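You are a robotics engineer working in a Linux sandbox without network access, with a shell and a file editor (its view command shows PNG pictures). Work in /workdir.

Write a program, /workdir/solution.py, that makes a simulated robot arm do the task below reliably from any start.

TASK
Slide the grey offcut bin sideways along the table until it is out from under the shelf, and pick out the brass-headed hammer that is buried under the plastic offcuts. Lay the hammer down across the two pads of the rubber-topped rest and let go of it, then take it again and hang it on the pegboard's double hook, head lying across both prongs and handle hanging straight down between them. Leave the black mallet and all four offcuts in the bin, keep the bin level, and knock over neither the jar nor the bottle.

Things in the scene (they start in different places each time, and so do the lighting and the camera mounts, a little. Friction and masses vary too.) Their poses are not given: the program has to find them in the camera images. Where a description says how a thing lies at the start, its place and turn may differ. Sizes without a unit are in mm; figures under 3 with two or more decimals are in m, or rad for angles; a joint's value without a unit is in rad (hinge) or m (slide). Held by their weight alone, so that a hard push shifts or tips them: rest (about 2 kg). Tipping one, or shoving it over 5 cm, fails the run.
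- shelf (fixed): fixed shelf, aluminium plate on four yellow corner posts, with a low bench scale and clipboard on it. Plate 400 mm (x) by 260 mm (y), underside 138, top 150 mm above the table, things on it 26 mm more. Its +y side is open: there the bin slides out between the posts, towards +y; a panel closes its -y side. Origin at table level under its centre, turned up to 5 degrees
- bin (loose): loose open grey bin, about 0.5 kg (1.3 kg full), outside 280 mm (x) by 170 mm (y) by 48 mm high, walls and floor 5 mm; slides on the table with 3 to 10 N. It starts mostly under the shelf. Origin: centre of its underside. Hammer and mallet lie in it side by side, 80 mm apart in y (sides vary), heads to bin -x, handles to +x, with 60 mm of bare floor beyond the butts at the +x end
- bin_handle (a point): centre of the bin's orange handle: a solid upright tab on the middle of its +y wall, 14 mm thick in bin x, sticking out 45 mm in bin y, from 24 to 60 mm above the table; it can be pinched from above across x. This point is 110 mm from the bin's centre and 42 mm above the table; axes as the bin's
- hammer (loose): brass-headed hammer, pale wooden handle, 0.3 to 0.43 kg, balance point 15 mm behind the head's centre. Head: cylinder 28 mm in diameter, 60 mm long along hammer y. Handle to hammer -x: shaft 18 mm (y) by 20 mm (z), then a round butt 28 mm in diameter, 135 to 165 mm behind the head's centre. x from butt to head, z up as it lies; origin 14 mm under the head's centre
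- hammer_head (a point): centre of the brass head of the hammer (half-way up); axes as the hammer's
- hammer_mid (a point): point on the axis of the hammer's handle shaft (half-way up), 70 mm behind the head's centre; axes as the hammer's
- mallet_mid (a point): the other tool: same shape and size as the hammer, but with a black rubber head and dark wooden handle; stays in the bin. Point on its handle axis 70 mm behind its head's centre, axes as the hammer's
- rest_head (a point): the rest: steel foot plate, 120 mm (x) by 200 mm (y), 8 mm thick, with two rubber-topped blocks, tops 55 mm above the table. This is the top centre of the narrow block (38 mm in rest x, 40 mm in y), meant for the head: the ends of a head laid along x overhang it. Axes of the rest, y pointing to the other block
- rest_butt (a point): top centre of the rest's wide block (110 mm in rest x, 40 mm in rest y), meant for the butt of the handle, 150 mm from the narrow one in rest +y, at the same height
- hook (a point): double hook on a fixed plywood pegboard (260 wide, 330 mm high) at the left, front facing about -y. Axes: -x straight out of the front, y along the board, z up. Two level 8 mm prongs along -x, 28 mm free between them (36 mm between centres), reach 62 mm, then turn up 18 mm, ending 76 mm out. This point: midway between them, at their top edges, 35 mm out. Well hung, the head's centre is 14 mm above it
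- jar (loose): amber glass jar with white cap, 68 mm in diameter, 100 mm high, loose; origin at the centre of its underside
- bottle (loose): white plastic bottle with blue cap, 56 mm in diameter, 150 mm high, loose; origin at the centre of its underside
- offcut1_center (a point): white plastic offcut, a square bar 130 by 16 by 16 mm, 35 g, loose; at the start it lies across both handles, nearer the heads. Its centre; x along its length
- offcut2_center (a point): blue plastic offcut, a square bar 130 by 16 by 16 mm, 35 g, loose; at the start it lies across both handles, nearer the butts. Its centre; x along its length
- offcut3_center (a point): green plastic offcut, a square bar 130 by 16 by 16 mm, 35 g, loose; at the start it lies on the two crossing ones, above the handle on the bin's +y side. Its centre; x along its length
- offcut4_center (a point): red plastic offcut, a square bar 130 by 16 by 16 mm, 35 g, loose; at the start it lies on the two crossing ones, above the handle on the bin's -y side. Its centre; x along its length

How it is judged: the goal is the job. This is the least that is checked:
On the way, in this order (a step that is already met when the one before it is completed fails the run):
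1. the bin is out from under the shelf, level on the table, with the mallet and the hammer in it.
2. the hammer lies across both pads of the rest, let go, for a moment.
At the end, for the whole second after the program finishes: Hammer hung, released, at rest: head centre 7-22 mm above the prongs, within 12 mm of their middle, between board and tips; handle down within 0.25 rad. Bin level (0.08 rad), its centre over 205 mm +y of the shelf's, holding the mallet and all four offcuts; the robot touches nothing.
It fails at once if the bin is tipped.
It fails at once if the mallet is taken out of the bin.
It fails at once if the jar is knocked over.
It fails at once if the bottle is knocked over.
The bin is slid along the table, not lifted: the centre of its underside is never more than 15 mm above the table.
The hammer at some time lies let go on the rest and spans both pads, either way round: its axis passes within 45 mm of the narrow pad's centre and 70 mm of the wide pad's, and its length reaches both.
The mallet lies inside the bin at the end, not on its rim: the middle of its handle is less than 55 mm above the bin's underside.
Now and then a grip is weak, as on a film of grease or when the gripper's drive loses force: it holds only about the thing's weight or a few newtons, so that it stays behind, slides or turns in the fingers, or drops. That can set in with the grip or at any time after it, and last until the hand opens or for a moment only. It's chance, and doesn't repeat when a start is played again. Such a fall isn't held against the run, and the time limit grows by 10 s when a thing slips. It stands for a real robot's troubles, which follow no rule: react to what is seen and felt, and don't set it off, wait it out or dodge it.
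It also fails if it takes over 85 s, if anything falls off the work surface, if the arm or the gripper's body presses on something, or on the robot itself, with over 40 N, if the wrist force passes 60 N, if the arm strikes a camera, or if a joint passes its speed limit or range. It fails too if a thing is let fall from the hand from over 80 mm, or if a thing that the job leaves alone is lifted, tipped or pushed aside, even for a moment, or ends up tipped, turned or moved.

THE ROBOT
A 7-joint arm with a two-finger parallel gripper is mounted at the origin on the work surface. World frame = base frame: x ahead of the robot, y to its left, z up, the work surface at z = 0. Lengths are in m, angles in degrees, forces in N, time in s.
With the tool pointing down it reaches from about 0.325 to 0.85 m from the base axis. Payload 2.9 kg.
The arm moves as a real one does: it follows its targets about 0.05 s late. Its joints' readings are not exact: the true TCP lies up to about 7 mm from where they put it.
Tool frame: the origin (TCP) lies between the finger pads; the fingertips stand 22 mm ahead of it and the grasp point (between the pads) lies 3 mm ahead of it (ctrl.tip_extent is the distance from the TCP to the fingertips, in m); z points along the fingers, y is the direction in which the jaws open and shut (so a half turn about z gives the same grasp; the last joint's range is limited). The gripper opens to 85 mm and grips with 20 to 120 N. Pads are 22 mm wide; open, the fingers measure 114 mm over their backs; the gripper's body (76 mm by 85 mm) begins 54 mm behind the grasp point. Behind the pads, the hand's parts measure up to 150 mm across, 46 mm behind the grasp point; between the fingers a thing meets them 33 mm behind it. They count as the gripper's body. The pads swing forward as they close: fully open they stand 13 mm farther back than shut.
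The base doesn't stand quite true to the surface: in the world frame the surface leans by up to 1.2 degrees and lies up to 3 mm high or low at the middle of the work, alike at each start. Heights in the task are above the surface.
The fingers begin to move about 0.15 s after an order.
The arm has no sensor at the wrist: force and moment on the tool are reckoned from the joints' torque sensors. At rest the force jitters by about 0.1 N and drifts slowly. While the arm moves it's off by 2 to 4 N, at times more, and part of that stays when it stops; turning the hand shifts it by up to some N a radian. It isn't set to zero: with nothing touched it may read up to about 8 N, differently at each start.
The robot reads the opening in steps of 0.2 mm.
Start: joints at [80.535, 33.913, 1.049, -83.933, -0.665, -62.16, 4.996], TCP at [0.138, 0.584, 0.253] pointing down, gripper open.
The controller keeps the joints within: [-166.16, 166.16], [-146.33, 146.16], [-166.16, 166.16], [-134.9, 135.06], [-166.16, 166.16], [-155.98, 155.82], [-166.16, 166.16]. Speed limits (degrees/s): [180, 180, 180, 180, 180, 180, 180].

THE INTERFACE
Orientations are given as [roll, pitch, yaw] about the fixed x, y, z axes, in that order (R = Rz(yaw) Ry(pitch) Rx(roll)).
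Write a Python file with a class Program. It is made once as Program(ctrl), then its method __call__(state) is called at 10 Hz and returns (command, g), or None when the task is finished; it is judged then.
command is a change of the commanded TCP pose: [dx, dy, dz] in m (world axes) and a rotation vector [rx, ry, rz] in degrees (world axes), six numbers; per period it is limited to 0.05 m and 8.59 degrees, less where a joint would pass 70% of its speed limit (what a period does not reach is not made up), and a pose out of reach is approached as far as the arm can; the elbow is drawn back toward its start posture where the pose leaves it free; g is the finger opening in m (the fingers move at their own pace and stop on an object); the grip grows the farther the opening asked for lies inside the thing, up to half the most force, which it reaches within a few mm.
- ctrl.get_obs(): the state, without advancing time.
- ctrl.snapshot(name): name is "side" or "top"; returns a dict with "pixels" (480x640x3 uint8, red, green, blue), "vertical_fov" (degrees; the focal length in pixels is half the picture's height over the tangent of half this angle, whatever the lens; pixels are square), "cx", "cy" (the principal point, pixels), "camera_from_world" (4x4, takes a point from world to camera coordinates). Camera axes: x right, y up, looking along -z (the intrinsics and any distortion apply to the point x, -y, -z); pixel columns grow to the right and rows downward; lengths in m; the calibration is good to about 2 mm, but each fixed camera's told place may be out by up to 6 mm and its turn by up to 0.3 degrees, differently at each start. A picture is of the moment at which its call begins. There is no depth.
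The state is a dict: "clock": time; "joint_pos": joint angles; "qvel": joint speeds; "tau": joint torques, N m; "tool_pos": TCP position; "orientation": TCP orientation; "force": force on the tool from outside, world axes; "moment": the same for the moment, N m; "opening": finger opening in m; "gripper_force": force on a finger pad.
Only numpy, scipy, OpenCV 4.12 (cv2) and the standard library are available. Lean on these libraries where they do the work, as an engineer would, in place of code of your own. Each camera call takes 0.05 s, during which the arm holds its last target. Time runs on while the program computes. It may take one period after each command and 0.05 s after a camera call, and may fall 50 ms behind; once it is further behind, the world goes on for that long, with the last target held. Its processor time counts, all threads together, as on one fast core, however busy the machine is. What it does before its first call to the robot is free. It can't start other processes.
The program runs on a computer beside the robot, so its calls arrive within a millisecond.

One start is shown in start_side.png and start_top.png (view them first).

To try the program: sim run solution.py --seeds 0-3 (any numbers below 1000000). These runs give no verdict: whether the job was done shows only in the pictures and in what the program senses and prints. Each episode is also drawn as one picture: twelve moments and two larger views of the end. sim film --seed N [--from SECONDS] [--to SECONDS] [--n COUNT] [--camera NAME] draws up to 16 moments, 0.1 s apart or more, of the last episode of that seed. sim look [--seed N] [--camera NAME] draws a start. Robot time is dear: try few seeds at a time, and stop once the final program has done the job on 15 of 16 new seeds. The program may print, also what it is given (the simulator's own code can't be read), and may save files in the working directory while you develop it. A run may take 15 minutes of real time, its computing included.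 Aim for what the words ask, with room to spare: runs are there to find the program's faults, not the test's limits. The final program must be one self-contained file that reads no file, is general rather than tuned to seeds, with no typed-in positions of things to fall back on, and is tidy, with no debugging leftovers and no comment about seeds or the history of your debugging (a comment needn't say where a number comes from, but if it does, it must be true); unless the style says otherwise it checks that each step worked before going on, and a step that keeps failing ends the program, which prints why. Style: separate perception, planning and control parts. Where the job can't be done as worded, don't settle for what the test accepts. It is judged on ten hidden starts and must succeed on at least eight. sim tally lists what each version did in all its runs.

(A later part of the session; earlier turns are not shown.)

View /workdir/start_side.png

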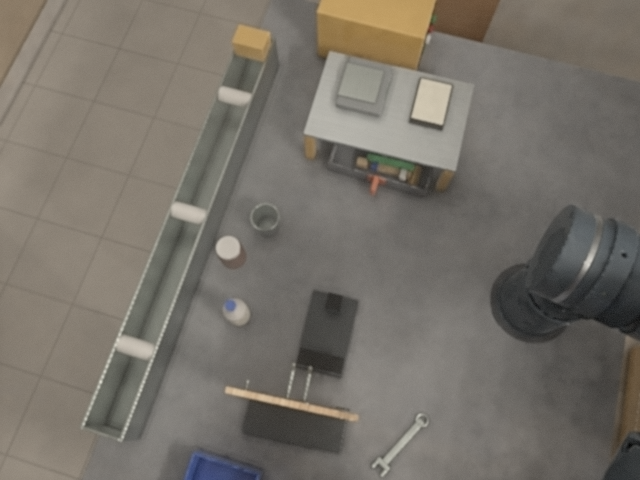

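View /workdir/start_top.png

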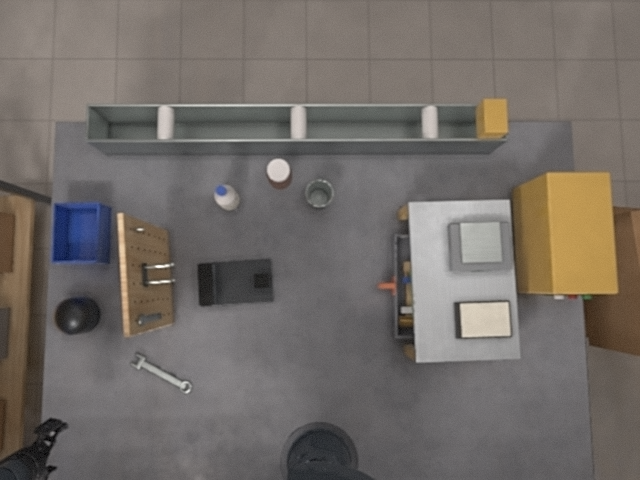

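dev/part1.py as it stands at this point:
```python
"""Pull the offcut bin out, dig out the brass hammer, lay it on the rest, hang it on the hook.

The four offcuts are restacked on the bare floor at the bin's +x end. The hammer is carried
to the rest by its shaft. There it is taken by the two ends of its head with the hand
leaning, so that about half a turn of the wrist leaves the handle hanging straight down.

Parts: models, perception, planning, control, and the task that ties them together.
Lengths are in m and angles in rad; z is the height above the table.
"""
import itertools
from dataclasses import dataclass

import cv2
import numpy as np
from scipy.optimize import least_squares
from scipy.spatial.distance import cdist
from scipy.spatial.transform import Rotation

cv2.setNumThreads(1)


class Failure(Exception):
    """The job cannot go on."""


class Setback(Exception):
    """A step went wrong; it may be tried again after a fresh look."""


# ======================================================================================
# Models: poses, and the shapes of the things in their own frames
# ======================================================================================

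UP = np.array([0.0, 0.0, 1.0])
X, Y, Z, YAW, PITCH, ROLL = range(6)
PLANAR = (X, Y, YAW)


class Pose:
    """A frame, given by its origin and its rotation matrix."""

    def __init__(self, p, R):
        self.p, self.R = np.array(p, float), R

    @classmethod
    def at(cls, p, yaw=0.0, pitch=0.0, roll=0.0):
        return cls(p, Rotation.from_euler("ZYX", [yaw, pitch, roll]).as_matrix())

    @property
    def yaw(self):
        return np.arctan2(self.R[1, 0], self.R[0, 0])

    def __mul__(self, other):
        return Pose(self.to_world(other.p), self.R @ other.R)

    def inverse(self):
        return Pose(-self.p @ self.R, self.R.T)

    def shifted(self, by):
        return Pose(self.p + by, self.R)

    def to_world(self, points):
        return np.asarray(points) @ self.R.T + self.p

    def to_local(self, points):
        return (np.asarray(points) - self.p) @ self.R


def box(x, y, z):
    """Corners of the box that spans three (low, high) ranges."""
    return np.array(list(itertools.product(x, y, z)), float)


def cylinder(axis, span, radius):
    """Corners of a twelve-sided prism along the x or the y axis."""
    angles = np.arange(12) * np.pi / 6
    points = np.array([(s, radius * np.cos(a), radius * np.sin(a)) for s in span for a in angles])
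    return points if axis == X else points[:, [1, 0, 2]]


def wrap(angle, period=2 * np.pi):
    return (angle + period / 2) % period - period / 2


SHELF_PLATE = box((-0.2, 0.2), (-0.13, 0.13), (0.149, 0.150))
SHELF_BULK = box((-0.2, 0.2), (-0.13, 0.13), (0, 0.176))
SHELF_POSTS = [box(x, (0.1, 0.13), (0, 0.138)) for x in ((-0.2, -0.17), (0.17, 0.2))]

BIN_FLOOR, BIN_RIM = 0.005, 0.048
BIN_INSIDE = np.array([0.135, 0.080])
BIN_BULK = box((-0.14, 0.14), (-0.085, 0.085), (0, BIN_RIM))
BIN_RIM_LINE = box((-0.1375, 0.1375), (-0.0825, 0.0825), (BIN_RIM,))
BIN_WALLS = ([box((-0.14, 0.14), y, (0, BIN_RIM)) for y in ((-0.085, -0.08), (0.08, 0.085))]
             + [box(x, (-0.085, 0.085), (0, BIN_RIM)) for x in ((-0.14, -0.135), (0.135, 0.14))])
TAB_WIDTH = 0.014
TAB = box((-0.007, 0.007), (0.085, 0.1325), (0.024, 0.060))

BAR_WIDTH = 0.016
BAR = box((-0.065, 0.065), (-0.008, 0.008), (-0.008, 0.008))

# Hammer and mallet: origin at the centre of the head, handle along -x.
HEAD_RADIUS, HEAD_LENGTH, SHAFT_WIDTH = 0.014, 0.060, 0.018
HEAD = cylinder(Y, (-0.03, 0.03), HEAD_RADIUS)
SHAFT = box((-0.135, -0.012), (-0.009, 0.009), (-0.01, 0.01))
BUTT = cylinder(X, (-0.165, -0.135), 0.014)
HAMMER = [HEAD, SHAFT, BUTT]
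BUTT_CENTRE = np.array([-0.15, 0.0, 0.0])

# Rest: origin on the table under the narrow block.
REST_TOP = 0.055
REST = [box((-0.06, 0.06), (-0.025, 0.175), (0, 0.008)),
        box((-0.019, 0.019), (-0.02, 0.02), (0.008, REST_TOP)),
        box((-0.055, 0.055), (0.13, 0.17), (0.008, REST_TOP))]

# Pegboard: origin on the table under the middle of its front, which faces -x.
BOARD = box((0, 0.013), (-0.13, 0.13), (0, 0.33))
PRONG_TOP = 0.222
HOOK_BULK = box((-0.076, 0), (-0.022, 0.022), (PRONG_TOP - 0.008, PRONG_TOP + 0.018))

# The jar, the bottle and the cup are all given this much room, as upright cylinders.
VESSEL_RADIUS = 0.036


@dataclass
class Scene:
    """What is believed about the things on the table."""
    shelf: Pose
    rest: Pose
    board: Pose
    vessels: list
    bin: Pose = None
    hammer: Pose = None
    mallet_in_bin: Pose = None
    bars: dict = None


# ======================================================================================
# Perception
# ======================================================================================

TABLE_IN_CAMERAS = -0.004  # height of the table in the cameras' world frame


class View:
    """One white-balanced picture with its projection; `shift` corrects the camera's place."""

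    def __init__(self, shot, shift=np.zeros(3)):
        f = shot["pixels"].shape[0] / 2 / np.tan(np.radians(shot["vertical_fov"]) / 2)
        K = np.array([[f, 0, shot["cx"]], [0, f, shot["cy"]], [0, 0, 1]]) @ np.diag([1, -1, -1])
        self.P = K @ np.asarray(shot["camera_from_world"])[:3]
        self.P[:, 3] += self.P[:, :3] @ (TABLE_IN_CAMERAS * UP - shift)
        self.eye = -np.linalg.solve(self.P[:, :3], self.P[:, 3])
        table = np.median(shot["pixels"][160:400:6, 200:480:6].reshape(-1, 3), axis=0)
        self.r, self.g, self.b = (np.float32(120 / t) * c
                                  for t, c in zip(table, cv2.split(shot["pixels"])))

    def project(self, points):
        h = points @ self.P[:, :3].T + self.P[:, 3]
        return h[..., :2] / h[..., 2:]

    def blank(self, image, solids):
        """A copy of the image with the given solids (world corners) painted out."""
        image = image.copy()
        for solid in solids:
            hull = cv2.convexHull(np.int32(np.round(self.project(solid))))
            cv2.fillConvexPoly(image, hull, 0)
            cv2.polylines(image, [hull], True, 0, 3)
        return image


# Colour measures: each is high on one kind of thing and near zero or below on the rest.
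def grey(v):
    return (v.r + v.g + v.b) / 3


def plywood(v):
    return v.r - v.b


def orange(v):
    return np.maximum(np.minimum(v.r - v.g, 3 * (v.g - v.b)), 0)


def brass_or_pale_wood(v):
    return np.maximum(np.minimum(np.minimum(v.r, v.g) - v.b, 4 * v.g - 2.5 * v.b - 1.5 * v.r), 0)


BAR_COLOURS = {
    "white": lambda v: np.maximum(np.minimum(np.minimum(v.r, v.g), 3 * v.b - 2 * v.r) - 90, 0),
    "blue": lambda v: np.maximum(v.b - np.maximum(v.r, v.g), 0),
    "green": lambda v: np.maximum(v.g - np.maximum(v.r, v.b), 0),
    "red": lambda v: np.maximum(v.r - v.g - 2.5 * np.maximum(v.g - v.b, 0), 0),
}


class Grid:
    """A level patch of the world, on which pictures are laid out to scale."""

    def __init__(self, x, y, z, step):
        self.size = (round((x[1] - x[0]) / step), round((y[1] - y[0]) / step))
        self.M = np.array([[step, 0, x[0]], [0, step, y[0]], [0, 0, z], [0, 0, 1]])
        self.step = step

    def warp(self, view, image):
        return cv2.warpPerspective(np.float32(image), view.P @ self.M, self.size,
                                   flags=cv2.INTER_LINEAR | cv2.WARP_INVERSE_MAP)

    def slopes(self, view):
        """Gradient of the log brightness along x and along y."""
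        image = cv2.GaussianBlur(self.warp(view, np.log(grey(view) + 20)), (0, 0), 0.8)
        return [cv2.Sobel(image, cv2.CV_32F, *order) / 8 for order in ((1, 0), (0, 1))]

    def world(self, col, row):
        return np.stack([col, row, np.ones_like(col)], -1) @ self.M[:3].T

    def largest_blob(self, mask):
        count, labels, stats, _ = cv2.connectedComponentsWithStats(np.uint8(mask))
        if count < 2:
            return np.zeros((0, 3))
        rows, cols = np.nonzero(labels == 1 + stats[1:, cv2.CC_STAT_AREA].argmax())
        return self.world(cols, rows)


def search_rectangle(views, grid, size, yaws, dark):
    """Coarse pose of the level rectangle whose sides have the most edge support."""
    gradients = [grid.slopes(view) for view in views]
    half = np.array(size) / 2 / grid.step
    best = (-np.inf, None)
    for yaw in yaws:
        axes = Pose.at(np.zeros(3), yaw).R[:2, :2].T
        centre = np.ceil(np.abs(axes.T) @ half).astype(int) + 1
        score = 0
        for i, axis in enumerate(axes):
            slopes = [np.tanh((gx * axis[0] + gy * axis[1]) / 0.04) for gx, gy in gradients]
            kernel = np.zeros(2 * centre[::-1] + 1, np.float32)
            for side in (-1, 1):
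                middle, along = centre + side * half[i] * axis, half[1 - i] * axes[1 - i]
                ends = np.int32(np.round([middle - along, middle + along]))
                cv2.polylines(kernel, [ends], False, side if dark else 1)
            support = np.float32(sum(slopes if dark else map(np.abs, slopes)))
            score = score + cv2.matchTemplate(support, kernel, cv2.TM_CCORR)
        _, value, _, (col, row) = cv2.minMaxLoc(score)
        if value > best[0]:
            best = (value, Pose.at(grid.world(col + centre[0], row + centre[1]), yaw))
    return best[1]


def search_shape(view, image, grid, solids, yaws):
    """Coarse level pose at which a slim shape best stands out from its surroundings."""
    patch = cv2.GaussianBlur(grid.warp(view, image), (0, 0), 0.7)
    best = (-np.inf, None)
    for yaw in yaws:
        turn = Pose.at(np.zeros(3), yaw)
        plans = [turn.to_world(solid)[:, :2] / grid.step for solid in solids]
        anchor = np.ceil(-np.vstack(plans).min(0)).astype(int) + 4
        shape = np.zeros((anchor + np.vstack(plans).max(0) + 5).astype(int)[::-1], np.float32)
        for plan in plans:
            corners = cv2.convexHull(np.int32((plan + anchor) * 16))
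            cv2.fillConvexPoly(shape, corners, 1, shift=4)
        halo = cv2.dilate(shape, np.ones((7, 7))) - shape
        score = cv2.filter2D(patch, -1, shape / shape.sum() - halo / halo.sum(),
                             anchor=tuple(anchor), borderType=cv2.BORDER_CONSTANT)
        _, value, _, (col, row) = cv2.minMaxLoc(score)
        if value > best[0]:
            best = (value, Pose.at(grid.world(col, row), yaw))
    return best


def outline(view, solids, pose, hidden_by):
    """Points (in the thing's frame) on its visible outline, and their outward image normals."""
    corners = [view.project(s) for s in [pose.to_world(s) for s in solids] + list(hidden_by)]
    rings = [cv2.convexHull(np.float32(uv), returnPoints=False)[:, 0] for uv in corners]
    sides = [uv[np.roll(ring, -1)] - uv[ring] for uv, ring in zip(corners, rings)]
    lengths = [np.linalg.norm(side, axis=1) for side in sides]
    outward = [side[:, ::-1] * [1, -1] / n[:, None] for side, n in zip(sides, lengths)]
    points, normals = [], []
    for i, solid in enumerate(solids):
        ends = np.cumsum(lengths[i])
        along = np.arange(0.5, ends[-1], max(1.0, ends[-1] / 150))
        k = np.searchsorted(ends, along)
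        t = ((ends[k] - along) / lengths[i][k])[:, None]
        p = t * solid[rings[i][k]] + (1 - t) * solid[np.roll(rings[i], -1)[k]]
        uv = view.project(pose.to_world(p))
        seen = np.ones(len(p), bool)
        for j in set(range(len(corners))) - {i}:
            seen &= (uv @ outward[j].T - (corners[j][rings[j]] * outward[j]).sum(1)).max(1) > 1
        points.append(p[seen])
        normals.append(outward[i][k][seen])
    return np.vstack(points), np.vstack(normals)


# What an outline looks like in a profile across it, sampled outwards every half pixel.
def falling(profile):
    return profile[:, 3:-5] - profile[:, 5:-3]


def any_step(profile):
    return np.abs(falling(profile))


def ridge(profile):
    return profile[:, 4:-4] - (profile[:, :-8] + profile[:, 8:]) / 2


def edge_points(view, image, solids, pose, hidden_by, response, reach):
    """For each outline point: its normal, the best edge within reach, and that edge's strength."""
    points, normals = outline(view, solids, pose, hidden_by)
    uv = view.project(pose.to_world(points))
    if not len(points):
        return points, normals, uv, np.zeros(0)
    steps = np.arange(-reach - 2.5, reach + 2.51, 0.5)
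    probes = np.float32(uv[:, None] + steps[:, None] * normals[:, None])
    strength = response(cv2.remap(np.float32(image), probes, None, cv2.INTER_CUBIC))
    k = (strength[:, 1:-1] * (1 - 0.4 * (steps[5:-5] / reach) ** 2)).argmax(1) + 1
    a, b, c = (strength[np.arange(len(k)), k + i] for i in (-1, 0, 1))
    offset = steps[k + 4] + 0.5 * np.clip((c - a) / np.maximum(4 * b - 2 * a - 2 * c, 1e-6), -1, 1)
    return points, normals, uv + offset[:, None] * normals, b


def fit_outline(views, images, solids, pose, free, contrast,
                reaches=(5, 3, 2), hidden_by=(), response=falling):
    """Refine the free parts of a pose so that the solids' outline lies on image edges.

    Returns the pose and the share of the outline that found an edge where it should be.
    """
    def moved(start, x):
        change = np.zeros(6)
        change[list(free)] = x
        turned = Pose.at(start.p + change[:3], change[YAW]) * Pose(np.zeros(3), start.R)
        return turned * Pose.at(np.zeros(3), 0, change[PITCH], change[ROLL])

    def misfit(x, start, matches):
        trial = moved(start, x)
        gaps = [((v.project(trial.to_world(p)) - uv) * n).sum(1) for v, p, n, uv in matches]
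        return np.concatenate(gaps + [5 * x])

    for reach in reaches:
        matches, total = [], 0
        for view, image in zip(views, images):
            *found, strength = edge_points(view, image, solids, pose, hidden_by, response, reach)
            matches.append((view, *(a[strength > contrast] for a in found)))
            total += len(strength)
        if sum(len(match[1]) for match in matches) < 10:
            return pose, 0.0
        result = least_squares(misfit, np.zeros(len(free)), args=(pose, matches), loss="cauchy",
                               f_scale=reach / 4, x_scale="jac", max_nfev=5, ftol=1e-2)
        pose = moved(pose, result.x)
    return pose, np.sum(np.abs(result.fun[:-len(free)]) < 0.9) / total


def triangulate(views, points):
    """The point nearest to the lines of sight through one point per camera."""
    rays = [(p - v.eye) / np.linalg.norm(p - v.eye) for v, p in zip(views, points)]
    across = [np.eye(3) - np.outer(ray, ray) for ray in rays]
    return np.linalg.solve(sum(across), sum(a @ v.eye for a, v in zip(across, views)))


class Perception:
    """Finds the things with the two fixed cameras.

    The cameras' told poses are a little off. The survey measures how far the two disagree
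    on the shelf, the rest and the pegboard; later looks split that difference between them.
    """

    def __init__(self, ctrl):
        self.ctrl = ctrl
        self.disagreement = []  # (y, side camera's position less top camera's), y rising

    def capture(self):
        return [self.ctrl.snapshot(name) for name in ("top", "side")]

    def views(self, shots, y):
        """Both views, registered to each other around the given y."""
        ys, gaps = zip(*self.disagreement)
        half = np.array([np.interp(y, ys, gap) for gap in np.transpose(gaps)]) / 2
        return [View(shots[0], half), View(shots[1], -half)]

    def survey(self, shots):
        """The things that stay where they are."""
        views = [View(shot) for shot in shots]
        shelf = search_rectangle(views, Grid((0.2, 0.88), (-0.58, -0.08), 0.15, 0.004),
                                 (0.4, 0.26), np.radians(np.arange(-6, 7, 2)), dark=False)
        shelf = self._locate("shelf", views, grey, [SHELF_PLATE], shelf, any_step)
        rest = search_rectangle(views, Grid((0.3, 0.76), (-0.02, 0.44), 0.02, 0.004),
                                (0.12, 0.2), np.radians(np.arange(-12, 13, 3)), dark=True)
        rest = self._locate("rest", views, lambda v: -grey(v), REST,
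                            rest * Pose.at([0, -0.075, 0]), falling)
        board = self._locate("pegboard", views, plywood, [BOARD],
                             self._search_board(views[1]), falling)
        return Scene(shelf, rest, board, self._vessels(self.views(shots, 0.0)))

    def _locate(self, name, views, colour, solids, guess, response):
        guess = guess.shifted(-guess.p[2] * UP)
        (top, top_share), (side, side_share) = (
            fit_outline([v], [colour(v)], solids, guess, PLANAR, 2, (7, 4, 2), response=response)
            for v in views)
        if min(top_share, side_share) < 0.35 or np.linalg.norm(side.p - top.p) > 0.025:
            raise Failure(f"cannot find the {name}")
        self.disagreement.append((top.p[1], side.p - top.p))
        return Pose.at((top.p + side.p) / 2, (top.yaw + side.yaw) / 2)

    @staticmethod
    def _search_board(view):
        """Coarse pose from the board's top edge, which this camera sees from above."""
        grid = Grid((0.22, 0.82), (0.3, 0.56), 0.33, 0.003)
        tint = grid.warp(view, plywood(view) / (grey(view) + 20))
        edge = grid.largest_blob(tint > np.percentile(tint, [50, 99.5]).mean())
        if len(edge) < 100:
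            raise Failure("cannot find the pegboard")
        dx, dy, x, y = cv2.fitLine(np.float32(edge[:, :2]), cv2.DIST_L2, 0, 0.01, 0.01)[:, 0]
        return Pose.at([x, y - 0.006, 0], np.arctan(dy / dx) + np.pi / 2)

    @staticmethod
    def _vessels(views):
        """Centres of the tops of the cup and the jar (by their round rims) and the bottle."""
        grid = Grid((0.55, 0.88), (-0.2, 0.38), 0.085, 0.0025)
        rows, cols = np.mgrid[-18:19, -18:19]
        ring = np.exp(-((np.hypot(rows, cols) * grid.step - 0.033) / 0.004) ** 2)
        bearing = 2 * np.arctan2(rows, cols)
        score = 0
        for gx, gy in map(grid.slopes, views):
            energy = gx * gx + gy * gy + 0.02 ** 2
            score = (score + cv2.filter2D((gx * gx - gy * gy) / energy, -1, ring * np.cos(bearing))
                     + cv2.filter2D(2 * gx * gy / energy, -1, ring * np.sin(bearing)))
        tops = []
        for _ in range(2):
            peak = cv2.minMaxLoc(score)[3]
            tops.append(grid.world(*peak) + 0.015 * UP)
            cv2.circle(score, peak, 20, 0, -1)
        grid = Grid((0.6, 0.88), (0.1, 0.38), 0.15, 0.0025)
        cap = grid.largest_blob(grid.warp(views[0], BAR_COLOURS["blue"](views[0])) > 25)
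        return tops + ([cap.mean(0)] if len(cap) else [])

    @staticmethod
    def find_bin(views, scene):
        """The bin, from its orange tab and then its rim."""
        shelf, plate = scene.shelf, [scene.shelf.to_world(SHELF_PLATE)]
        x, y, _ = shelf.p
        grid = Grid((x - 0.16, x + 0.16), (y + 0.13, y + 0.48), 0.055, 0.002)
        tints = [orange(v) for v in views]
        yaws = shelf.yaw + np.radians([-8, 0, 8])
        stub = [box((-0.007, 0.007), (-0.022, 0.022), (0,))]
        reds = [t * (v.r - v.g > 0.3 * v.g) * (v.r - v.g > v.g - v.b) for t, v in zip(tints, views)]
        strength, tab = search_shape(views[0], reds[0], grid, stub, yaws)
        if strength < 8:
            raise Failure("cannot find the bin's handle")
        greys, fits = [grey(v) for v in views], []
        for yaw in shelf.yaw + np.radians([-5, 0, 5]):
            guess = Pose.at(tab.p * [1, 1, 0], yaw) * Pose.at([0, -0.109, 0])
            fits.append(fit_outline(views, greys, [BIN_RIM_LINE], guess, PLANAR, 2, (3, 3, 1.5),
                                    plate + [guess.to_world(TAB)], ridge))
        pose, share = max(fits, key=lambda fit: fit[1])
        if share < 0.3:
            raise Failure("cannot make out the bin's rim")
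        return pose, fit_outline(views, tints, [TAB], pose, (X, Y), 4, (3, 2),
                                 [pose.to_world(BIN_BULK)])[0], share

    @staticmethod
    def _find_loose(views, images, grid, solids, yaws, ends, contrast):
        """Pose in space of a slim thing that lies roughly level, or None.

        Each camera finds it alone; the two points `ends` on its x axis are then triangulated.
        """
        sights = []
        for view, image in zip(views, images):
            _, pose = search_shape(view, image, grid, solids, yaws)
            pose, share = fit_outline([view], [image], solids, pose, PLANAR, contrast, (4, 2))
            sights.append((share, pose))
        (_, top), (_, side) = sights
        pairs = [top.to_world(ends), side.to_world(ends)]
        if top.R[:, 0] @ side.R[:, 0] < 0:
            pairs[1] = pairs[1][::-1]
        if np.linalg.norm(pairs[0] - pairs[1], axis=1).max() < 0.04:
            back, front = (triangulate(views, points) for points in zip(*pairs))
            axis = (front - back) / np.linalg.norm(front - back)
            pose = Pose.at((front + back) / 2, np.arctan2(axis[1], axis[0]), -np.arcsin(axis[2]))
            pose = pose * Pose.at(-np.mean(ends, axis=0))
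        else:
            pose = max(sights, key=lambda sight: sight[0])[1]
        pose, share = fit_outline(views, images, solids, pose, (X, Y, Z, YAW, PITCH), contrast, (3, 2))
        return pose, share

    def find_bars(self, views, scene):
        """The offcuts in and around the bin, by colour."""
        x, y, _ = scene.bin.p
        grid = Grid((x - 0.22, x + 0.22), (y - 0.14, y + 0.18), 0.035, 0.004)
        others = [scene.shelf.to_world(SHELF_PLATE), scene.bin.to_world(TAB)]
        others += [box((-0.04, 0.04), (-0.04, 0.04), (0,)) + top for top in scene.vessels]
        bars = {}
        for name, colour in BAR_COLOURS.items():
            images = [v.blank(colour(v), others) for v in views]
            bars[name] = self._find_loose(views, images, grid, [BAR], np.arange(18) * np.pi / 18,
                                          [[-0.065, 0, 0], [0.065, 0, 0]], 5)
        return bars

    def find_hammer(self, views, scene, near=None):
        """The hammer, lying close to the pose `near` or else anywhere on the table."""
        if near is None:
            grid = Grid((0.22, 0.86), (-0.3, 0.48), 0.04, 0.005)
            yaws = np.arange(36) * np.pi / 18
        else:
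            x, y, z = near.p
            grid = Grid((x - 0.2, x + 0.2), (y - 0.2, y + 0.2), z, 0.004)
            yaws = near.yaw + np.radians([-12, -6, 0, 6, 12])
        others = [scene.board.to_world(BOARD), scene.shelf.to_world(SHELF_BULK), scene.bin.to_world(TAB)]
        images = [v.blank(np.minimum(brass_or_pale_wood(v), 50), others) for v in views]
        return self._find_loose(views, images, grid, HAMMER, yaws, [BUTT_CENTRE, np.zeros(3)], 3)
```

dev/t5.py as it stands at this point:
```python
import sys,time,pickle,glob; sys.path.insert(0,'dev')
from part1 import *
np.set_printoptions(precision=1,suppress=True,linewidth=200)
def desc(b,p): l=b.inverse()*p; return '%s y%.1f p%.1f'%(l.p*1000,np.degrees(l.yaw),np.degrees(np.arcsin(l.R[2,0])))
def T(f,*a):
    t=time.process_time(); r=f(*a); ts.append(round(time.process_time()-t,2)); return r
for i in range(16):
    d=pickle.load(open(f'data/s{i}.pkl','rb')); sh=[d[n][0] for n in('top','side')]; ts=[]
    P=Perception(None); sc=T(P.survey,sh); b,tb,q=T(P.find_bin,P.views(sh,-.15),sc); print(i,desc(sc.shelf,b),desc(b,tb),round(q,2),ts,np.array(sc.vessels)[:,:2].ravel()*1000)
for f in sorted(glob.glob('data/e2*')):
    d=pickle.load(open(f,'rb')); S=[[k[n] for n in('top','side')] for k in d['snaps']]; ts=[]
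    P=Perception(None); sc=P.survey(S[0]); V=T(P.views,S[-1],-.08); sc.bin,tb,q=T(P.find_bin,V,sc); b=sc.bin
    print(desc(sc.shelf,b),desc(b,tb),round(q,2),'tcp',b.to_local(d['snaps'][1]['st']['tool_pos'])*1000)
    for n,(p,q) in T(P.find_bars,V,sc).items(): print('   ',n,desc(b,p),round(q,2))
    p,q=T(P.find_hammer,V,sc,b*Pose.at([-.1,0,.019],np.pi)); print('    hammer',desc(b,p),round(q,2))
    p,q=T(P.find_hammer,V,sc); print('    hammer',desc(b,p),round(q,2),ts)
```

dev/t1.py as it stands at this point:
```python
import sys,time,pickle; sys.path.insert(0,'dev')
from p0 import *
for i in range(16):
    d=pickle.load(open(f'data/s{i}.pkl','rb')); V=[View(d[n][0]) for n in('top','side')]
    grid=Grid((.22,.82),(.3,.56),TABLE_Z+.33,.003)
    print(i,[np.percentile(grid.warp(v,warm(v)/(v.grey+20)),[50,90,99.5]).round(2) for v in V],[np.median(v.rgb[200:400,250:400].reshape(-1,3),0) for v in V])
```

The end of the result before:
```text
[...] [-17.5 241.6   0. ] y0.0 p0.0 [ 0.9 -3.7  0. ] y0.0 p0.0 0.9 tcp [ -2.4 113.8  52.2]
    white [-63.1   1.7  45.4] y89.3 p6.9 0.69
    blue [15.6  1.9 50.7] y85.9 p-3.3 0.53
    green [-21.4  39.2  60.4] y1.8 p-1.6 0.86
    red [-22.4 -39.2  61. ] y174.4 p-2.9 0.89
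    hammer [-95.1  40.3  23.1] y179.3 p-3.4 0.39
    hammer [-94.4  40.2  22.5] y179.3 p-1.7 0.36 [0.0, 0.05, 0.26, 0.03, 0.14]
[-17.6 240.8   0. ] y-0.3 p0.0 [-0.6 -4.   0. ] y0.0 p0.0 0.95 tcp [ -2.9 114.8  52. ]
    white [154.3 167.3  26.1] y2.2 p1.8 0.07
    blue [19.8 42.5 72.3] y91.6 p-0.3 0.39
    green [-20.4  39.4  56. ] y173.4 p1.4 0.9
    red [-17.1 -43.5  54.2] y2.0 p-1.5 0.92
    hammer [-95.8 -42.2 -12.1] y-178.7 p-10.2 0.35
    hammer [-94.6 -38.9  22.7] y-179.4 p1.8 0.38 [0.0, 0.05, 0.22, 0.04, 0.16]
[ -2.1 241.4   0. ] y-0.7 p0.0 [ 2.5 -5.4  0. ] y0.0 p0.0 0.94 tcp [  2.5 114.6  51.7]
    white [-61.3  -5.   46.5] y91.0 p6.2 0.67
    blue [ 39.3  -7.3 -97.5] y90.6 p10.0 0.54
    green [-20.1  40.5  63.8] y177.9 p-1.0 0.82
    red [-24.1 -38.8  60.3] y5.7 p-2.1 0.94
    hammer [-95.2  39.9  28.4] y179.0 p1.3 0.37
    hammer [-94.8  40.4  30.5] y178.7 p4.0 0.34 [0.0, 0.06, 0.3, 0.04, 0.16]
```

```bash
cd /workdir; python3 - <<'E'
s=open('dev/part1.py').read()
s=s.replace('''SHELF_PLATE = box((-0.2, 0.2), (-0.13, 0.13), (0.149, 0.150))
SHELF_BULK = box((-0.2, 0.2), (-0.13, 0.13), (0, 0.176))
''','''SHELF_PLATE = box((-0.2, 0.2), (-0.13, 0.13), (0.138, 0.150))
SHELF_BULK = box((-0.2, 0.2), (-0.13, 0.13), (0, 0.150))
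''')
s=s.replace("(0.085, 0.1325)","(0.085, 0.130)")
s=s.replace('''def wrap(angle''','''def surface(solids, step=0.004):
    """Points all over the faces of the solids' bounding boxes."""
    clouds = []
    for solid in solids:
        ticks = [np.linspace(low, high, int((high - low) / step) + 2)
                 for low, high in zip(solid.min(0), solid.max(0))]
        points = np.stack(np.meshgrid(*ticks), -1).reshape(-1, 3)
        clouds.append(points[((points == solid.min(0)) | (points == solid.max(0))).any(1)])
    return np.vstack(clouds)


def within(points, solids, margin=0.0):
    """Which points lie in any of the solids' bounding boxes, grown by the margin."""
    return np.any([((points > solid.min(0) - margin) & (points < solid.max(0) + margin)).all(-1)
                   for solid in solids], axis=0)


def wrap(angle''')
a=s.index("# The jar, the bottle and the cup are all"); b=s.index("# ====",a)
s=s[:a]+'''# Room given to the jar, the bottle and the cup, below the centre of the top.
VESSEL_RADIUS = 0.036
VESSEL = box((-0.033, 0.033), (-0.033, 0.033), (-0.1, 0))

SOLIDS = {"hammer": HAMMER, "mallet": HAMMER, **dict.fromkeys(BAR_NAMES, [BAR])}
BALANCE_POINT = {"hammer": -0.015, **dict.fromkeys(BAR_NAMES, 0.0)}
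SURFACES = {
    **{name: surface(solids) for name, solids in SOLIDS.items()},
    "bin": surface(BIN_WALLS + [TAB, box((-0.135, 0.135), (-0.08, 0.08), (BIN_FLOOR,))]),
    "rest": surface(REST, 0.005),
    "shelf": surface([SHELF_PLATE] + SHELF_POSTS, 0.01),
    "board": surface([BOARD, HOOK_BULK], 0.01),
    **dict.fromkeys(VESSEL_NAMES, surface([VESSEL], 0.01)),
}


def obstacles(scene, names):
    """World points on the named things; a scene maps the names of things to their poses."""
    return np.vstack([scene[name].to_world(SURFACES[name]) for name in names if name in scene])


def settle(name, pose, supports):
    """The pose in which a slim thing, let down at this place, comes to lie on the supports."""
    level = Pose.at(pose.p * [1, 1, 0], pose.yaw)
    local = level.to_local(supports)
    along, heights = [], []
    for solid in SOLIDS[name]:
        under = local[within(local[:, :2], [solid[:, :2]], -0.005)]
        along += [under[:, X], solid[:, X]]
        heights += [under[:, Z] + solid[:, Z].max(), np.full(len(solid), solid[:, Z].max())]
    slopes = np.linspace(-0.8, 0.8, 81)
    lever = np.concatenate(along) - BALANCE_POINT[name]
    balance_heights = (np.concatenate(heights) - slopes[:, None] * lever).max(1)
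    k = (balance_heights + 1e-4 * np.abs(slopes)).argmin()
    z = balance_heights[k] - slopes[k] * BALANCE_POINT[name]
    return Pose.at(level.p + z * UP, pose.yaw, -np.arctan(slopes[k]))


def overlap(scene, a, b):
    """Points along the top of thing a that, seen from above, lie within thing b."""
    spine = np.vstack([np.linspace([s[:, X].min(), y, s[:, Z].max()], [s[:, X].max(), y, s[:, Z].max()], 40)
                       for s in SOLIDS[a] for y in (-0.003, 0.003)])
    spine = scene[a].to_world(spine)
    plan = Pose.at(scene[b].p, scene[b].yaw).to_local(spine)[:, :2]
    return spine[within(plan, [s[:, :2] for s in SOLIDS[b]], -0.002)]


'''+s[b:]
s=s.replace("from dataclasses import dataclass\n","from collections import Counter\n").replace("from scipy.spatial.distance import cdist\n","").replace("import Rotation\n","import Rotation, Slerp\n")
s=s.replace("BAR_WIDTH = 0.016\n",'BAR_NAMES = ("white", "blue", "green", "red")\nBAR_WIDTH = 0.016\n')
s=s.replace("VESSEL_RADIUS = 0.036\n",'VESSEL_NAMES = ("near vessel", "far vessel", "bottle")\nVESSEL_RADIUS = 0.036\n')
a=s.index("BAR_COLOURS = {"); b=s.index("class Grid")
s=s[:a]+'''def white(v):
    """Bright, colourless and slim, unlike glare on the table."""
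    paleness = np.minimum(np.minimum(v.r, v.g), 3 * v.b - 2 * v.r)
    return cv2.morphologyEx(np.maximum(paleness, 90), cv2.MORPH_TOPHAT, np.ones((15, 15)))


COLOURS = {
    "hammer": lambda v: np.minimum(brass_or_pale_wood(v), 50),
    "white": white,
    "blue": lambda v: np.maximum(v.b - np.maximum(v.r, v.g), 0),
    "green": lambda v: np.maximum(v.g - np.maximum(v.r, v.b), 0),
    "red": lambda v: np.maximum(v.r - v.g - 2.5 * np.maximum(v.g - v.b, 0), 0),
}


'''+s[b:]
s=s.replace('''    def blank(self''','''    def read(self, image, points):
        cols, rows = np.int32(np.round(self.project(points))).T
        return image[rows.clip(0, image.shape[0] - 1), cols.clip(0, image.shape[1] - 1)]

    def blank(self''')
a=s.index("def triangulate"); b=s.index("class Perception"); s=s[:a]+s[b:]
s=s.replace("return Scene(shelf, rest, board, self._vessels(self.views(shots, 0.0)))",'''vessels = map(Pose.at, self._vessels(self.views(shots, 0.0)))
        return {"shelf": shelf, "rest": rest, "board": board, **dict(zip(VESSEL_NAMES, vessels))}''')
s=s.replace('BAR_COLOURS["blue"]','COLOURS["blue"]')
a=s.index("    @staticmethod\n    def find_bin")
s=s[:a]+'''    def find_bin(self, shots, scene):
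        """The bin, from its orange tab and then its rim."""
        shelf = scene["shelf"]
        x, y, _ = shelf.p
        views = self.views(shots, y + 0.25)
        grid = Grid((x - 0.16, x + 0.16), (y + 0.13, y + 0.48), 0.055, 0.002)
        tints = [orange(v) for v in views]
        stub = [box((-0.007, 0.007), (-0.022, 0.022), (0,))]
        strength, tab = search_shape(views[0], tints[0], grid, stub, [shelf.yaw])
        if strength < 8:
            raise Failure("cannot find the bin's handle")
        greys, fits = [grey(v) for v in views], []
        for yaw in shelf.yaw + np.radians([-5, 0, 5]):
            guess = Pose.at(tab.p * [1, 1, 0], yaw) * Pose.at([0, -0.106, 0])
            hidden_by = [shelf.to_world(SHELF_PLATE), guess.to_world(TAB)]
            fits.append(fit_outline(views, greys, [BIN_RIM_LINE], guess, PLANAR, 2, (3, 3, 1.5),
                                    hidden_by, ridge))
        pose, share = max(fits, key=lambda fit: fit[1])
        if share < 0.3:
            raise Failure("cannot make out the bin's rim")
        if shelf.to_local(pose.p)[Y] < 0.2:  # little of the side walls shows under the shelf
            pose, _ = fit_outline(views, tints, [TAB], pose, (X,), 4, (3, 2), [pose.to_world(BIN_BULK)])
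        return pose

    def find_loose_things(self, shots, scene, hammer_yaws):
        """The offcuts and the hammer.

        Colour gives each one's place and turn. Its height and slope follow from what it
        lies on, and where two things cross, the one whose colour shows is the upper one.
        """
        views = self.views(shots, scene["bin"].p[Y])
        fixtures = [scene["board"].to_world(BOARD), scene["shelf"].to_world(SHELF_BULK),
                    scene["bin"].to_world(TAB)]
        fixtures += [scene[name].to_world(VESSEL) for name in VESSEL_NAMES if name in scene]
        images = {name: [v.blank(colour(v), fixtures) for v in views] for name, colour in COLOURS.items()}
        x, y, _ = scene["bin"].p
        around_bin = Grid((x - 0.24, x + 0.24), (y - 0.14, y + 0.2), 0.035, 0.004)
        whole_table = Grid((0.22, 0.86), (-0.3, 0.48), 0.035, 0.005)
        found = {}
        for name in COLOURS:
            grid, yaws = ((whole_table, hammer_yaws) if name == "hammer"
                          else (around_bin, np.arange(18) * np.pi / 18))
            strength, guess = search_shape(views[0], images[name][0], grid, SOLIDS[name], yaws)
            if strength > 4:
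                found[name] = guess
        return self._stack(views, images, scene, found)

    @staticmethod
    def _stack(views, images, scene, found):
        def shows(a, b):
            """How strong a's colour is where it crosses b, against its usual strength."""
            crossing = overlap(found, a, b)
            if not len(crossing):
                return 0.0
            usual = np.percentile(views[0].read(images[a][0], overlap(found, a, a)), 80)
            return np.median(views[0].read(images[a][0], crossing)) / max(usual, 1.0)

        crossing = [(a, b) for a, b in itertools.combinations(found, 2) if len(overlap(found, a, b))]
        covers = [(a, b) if shows(a, b) > shows(b, a) else (b, a) for a, b in crossing]
        laid = {name: pose for name, pose in scene.items() if name not in COLOURS}
        waiting = list(found)
        while waiting:
            name = min(waiting, key=lambda n: sum(up == n and low in waiting for up, low in covers))
            waiting.remove(name)
            below = [low for up, low in covers if up == name]
            supports = obstacles(laid, ["bin", "rest", "mallet"] + below)
            hidden_by = [found[up].to_world(s) for up, low in covers if low == name for s in SOLIDS[up]]
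            pose, _ = fit_outline(views[:1], images[name][:1], SOLIDS[name], found[name], PLANAR,
                                  3, (4, 3), hidden_by)
            pose, _ = fit_outline(views, images[name], SOLIDS[name], settle(name, pose, supports),
                                  PLANAR, 3, (3, 2), hidden_by)
            laid[name] = settle(name, pose, supports)
        return {name: laid[name] for name in found}
'''
s=s.replace('''    return np.maximum(np.minimum(v.r - v.g, 3 * (v.g - v.b)), 0)''','''    red, yellow = v.r - v.g, v.g - v.b
    return np.maximum(np.minimum(np.minimum(red, 3 * yellow), 3 * (red - yellow)), 0)''')
open('dev/part1.py','w').write(s)
E
cat > dev/t5.py <<'E'
import sys,time,pickle,glob; sys.path.insert(0,'dev')
from part1 import *
np.set_printoptions(precision=1,suppress=True,linewidth=200)
def desc(b,p): l=b.inverse()*p; return '%s y%.1f p%.1f'%(l.p*1000,np.degrees(l.yaw),np.degrees(np.arcsin(l.R[2,0])))
def T(f,*a):
    t=time.process_time(); r=f(*a); ts.append(round(time.process_time()-t,2)); return r
G=[]
for i in range(16):
    d=pickle.load(open(f'data/s{i}.pkl','rb')); sh=[d[n][0] for n in('top','side')]; ts=[]
    P=Perception(None); sc=T(P.survey,sh); b=T(P.find_bin,sh,sc); print(i,desc(sc['shelf'],b),ts); G.append(np.ravel([g[1][:2] for g in P.disagreement]))
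print(np.mean(G,0)*1000)
for f in sorted(glob.glob('data/e2*')):
    d=pickle.load(open(f,'rb')); S=[[k[n] for n in('top','side')] for k in d['snaps']]; ts=[]
    P=Perception(None); sc=P.survey(S[0]); b=sc['bin']=T(P.find_bin,S[-1],sc)
    print(desc(sc['shelf'],b),'tcp',b.to_local(d['snaps'][1]['st']['tool_pos'])*1000)
    for n,p in T(P.find_loose_things,S[-1],sc,np.arange(36)*np.pi/18).items(): print('   ',n,desc(b,p))
    print(ts)
E
OMP_NUM_THREADS=1 python3 dev/t5.py
```

```text
0 [-6.7 79.5  0. ] y-0.7 p0.0 [0.2, 0.08]
1 [12.2 88.8  0. ] y1.5 p0.0 [0.18, 0.07]
2 [-17.8  77.5   0. ] y-2.7 p0.0 [0.17, 0.08]
3 [ 6.3 77.6  0. ] y-2.2 p0.0 [0.18, 0.07]
4 [ 5.2 84.2  0. ] y-2.5 p0.0 [0.17, 0.07]
5 [-15.9  79.1   0. ] y-1.9 p0.0 [0.18, 0.08]
6 [19.7 82.3  0. ] y-1.5 p0.0 [0.18, 0.07]
7 [-7.  87.9  0. ] y1.8 p0.0 [0.18, 0.07]
8 [15. 79.  0.] y-1.2 p0.0 [0.18, 0.09]
9 [ 7.5 89.   0. ] y2.5 p0.0 [0.19, 0.08]
10 [-0.5 75.4  0. ] y1.4 p0.0 [0.16, 0.07]
11 [-6.8 76.7  0. ] y-3.1 p0.0 [0.16, 0.07]
12 [-12.4  88.5   0. ] y-2.5 p0.0 [0.17, 0.07]
13 [-15.8  89.4   0. ] y-2.9 p0.0 [0.16, 0.07]
14 [ 5.7 81.6  0. ] y1.1 p0.0 [0.18, 0.07]
15 [ 2.4 74.2  0. ] y-1.3 p0.0 [0.19, 0.06]
[ 0.2 -0.7 -0.6  0.9 -1.1 -1. ]
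[-20.7 238.4   0. ] y-0.5 p0.0 tcp [ -1.  117.1  52.7]
    hammer [-93.1 -39.6  19. ] y179.5 p0.0
    white [-63.    2.3  28.4] y89.6 p-14.6
    blue [18.4 22.4 46.8] y93.3 p9.1
    green [-14.6  36.4  57.8] y7.7 p18.8
    red [-22.9 -39.   54.9] y-0.5 p-1.1
[0.07, 0.34]
[  6.  239.8   0. ] y-3.1 p0.0 tcp [-10.  117.2  53. ]
    hammer [-94.5 -40.   19. ] y179.7 p0.0
    white [-63.   20.8  46.5] y90.3 p9.1
    blue [22.   9.1 27.3] y86.8 p-13.5
    green [-12.6  38.3  52.7] y171.9 p17.7
    red [-23.6 -46.1  50.8] y4.8 p9.1
[0.06, 0.32]
[ 13.4 243.5   0. ] y-0.7 p0.0 tcp [ -2.4 113.6  51.5]
    hammer [-96.6 -38.1  19. ] y-178.2 p0.0
    white [-64.6   3.5  28.8] y91.0 p-14.6
    blue [17.7 -6.5 31.3] y91.5 p-16.7
    green [-22.1  32.1  37.3] y175.8 p0.0
    red [-19.8 -38.9  57.1] y-0.6 p1.1
[0.07, 0.35]
[-17.1 243.9   0. ] y-0.1 p0.0 tcp [ -2.5 114.   52.2]
    hammer [-94.3  39.2  19. ] y179.1 p0.0
    white [-61.6   1.1  29.1] y90.1 p15.6
    blue [18.9  2.4 29.7] y89.1 p15.6
    green [-21.   38.7  56.6] y1.9 p0.0
    red [-18.5 -43.7  33.9] y174.0 p2.3
[0.07, 0.33]
[-18.3 242.6   0. ] y-0.1 p0.0 tcp [ -2.8 114.8  52. ]
    hammer [-93.9 -39.2  22.8] y-175.2 p-22.8
    white [-64.3   0.1  13. ] y87.5 p0.0
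    blue [19.8 42.2 73.1] y91.2 p-21.8
    green [-11.2  39.2  74.6] y178.5 p-37.2
    red [-18.  -49.3  22.5] y0.5 p-9.1
[0.08, 0.36]
[ -1.5 244.4   0. ] y-1.0 p0.0 tcp [  2.5 114.7  51.7]
    hammer [-94.3  38.5  19. ] y179.2 p0.0
    white [-60.2  -6.2  28.1] y91.2 p14.6
    blue [24.9  1.8 29.7] y91.8 p15.6
    green [-19.6  39.8  57.2] y177.8 p0.0
    red [-21.4 -42.6  35.3] y5.5 p0.0
[0.08, 0.35]
```

```bash
cd /workdir; python3 - <<'E'
s=open('dev/part1.py').read()
s=s.replace("return np.concatenate(gaps + [5 * x])","return np.concatenate(gaps + [stiffness * x])")
s=s.replace("    for reach in reaches:\n        matches","    stiffness = np.array([100, 100, 100, 5, 5, 5])[list(free)]  # keeps unseen directions put\n    for reach in reaches:\n        matches")
s=s.replace("pose = moved(pose, result.x)","pose = moved(pose, result.x.clip(-2 / stiffness, 2 / stiffness))")
s=s.replace('''        return self._stack(views, images, scene, found)
''','''        if "mallet" not in scene and "hammer" in found:  # it lies beside the hammer, 80 mm off
            side = np.sign(scene["bin"].to_local(found["hammer"].p)[Y])
            beside = found["hammer"].p - 0.08 * side * scene["bin"].R[:, Y]
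            mallet = Pose.at([*beside[:2], BIN_FLOOR + HEAD_RADIUS], scene["bin"].yaw + np.pi)
            return {"mallet": mallet, **self._stack(views, images, {**scene, "mallet": mallet}, found)}
        return self._stack(views, images, scene, found)
''')
s=s.replace("        laid = {name: pose for","        print(covers,[(round(shows(a,b),2),round(shows(b,a),2)) for a,b in covers]) #DBG\n        laid = {name: pose for")
open('dev/part1.py','w').write(s)
E
OMP_NUM_THREADS=1 python3 dev/t5.py | tail -n +17
```

```text
[ 0.2 -0.7 -0.6  0.9 -1.4 -1. ]
[-20.7 238.4   0. ] y-0.5 p0.0 tcp [ -1.  117.1  52.7]
[('white', 'hammer'), ('blue', 'hammer'), ('red', 'hammer'), ('green', 'white'), ('red', 'white'), ('green', 'blue'), ('red', 'blue')] [(np.float32(0.0), np.float32(0.0)), (np.float32(0.0), np.float32(0.0)), (np.float32(0.94), np.float32(0.0)), (np.float32(0.85), np.float32(0.02)), (np.float32(0.82), np.float32(0.0)), (np.float32(0.81), np.float32(0.0)), (0.0, np.float32(0.0))]
    mallet [-95.5  37.8  19. ] y180.0 p0.0
    hammer [-93.2 -39.4  19. ] y179.5 p0.0
    white [-63.2   2.6  37. ] y89.8 p0.0
    blue [18.3 27.4 47.6] y93.1 p9.1
    green [-13.6  37.4  62.2] y5.7 p9.1
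    red [-23.1 -39.4  53.2] y0.2 p0.0
[0.06, 0.34]
[  5.9 239.8   0. ] y-3.1 p0.0 tcp [-10.  117.2  53. ]
[('white', 'hammer'), ('blue', 'hammer'), ('red', 'hammer'), ('green', 'white'), ('red', 'white'), ('green', 'blue'), ('red', 'blue')] [(np.float32(0.04), np.float32(0.0)), (np.float32(0.0), np.float32(0.0)), (np.float32(0.91), np.float32(0.0)), (np.float32(0.96), np.float32(0.0)), (0.0, np.float32(0.0)), (np.float32(0.81), np.float32(0.0)), (np.float32(0.89), np.float32(0.0))]
    mallet [-95.9  43.7  19. ] y180.0 p0.0
    hammer [-94.4 -39.3  19. ] y179.4 p0.0
    white [-63.1  20.6  46.5] y90.4 p9.1
    blue [20.7  9.1 37. ] y88.7 p0.0
    green [-13.8  39.5  59.9] y173.1 p9.1
    red [-23.4 -46.8  48.8] y3.8 p6.8
[0.07, 0.38]
[ 13.4 243.4   0. ] y-0.7 p0.0 tcp [ -2.5 113.6  51.5]
[('white', 'hammer'), ('blue', 'hammer'), ('green', 'white'), ('red', 'white'), ('green', 'blue'), ('red', 'blue')] [(np.float32(0.0), np.float32(0.0)), (np.float32(0.0), np.float32(0.0)), (np.float32(0.91), np.float32(0.16)), (np.float32(0.75), np.float32(0.0)), (np.float32(0.8), np.float32(0.0)), (np.float32(0.91), np.float32(0.0))]
    mallet [-100.1   42.6   19. ] y180.0 p0.0
    hammer [-96.4 -38.   19. ] y-178.4 p0.0
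    white [-64.5   4.5  37. ] y90.7 p0.0
    blue [17.4 -6.2 37. ] y92.3 p0.0
    green [-22.1  35.5  53. ] y175.4 p0.0
    red [-20. -40.  53.] y-1.2 p0.0
[0.07, 0.33]
[-17.1 243.9   0. ] y-0.1 p0.0 tcp [ -2.5 114.   52.2]
[('white', 'hammer'), ('blue', 'hammer'), ('green', 'hammer'), ('green', 'white'), ('red', 'white'), ('green', 'blue'), ('red', 'blue')] [(np.float32(0.05), np.float32(0.0)), (np.float32(0.0), np.float32(0.0)), (np.float32(0.95), np.float32(0.0)), (np.float32(0.85), np.float32(0.05)), (np.float32(0.86), np.float32(0.0)), (np.float32(0.84), np.float32(0.0)), (np.float32(1.03), np.float32(0.0))]
    mallet [-96.1 -44.5  19. ] y-180.0 p0.0
    hammer [-94.5  39.4  19. ] y179.1 p0.0
    white [-62.4   1.3  37. ] y88.7 p0.0
    blue [17.5 -0.5 37. ] y86.3 p0.0
    green [-20.7  38.1  53. ] y2.1 p0.0
    red [-21.1 -40.9  53. ] y173.9 p0.0
[0.07, 0.37]
[-18.2 242.7   0. ] y-0.1 p0.0 tcp [ -2.8 114.8  52. ]
[('hammer', 'white'), ('blue', 'hammer'), ('green', 'white'), ('red', 'white'), ('green', 'blue')] [(np.float32(0.02), np.float32(0.0)), (np.float32(0.0), np.float32(0.0)), (np.float32(0.96), np.float32(0.02)), (np.float32(0.89), np.float32(0.0)), (np.float32(0.96), np.float32(0.0))]
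    mallet [-94.4  44.4  19. ] y180.0 p0.0
    hammer [-95.5 -40.   24.3] y-173.0 p-29.2
    white [-63.9   2.3  28.4] y87.3 p14.6
    blue [19.7 41.3 83.2] y91.3 p-31.8
    green [-15.2  41.7  87.4] y176.3 p-30.1
    red [-17.9 -49.   24.5] y0.3 p-10.2
[0.08, 0.38]
[ -1.6 244.4   0. ] y-1.0 p0.0 tcp [  2.4 114.7  51.7]
[('white', 'hammer'), ('blue', 'hammer'), ('green', 'hammer'), ('green', 'white'), ('red', 'white'), ('green', 'blue'), ('red', 'blue')] [(np.float32(0.17), np.float32(0.0)), (np.float32(0.0), np.float32(0.0)), (np.float32(0.92), np.float32(0.0)), (np.float32(0.89), np.float32(0.14)), (np.float32(0.9), np.float32(0.0)), (np.float32(0.72), np.float32(0.0)), (np.float32(0.93), np.float32(0.0))]
    mallet [-90.7 -37.9  19. ] y-180.0 p0.0
    hammer [-94.6  38.6  19. ] y179.1 p0.0
    white [-60.7  -5.9  37. ] y90.6 p0.0
    blue [24.3  2.4 37. ] y89.7 p0.0
    green [-19.2  39.2  53. ] y178.1 p0.0
    red [-23.2 -40.1  53. ] y6.1 p0.0
[0.08, 0.38]
```

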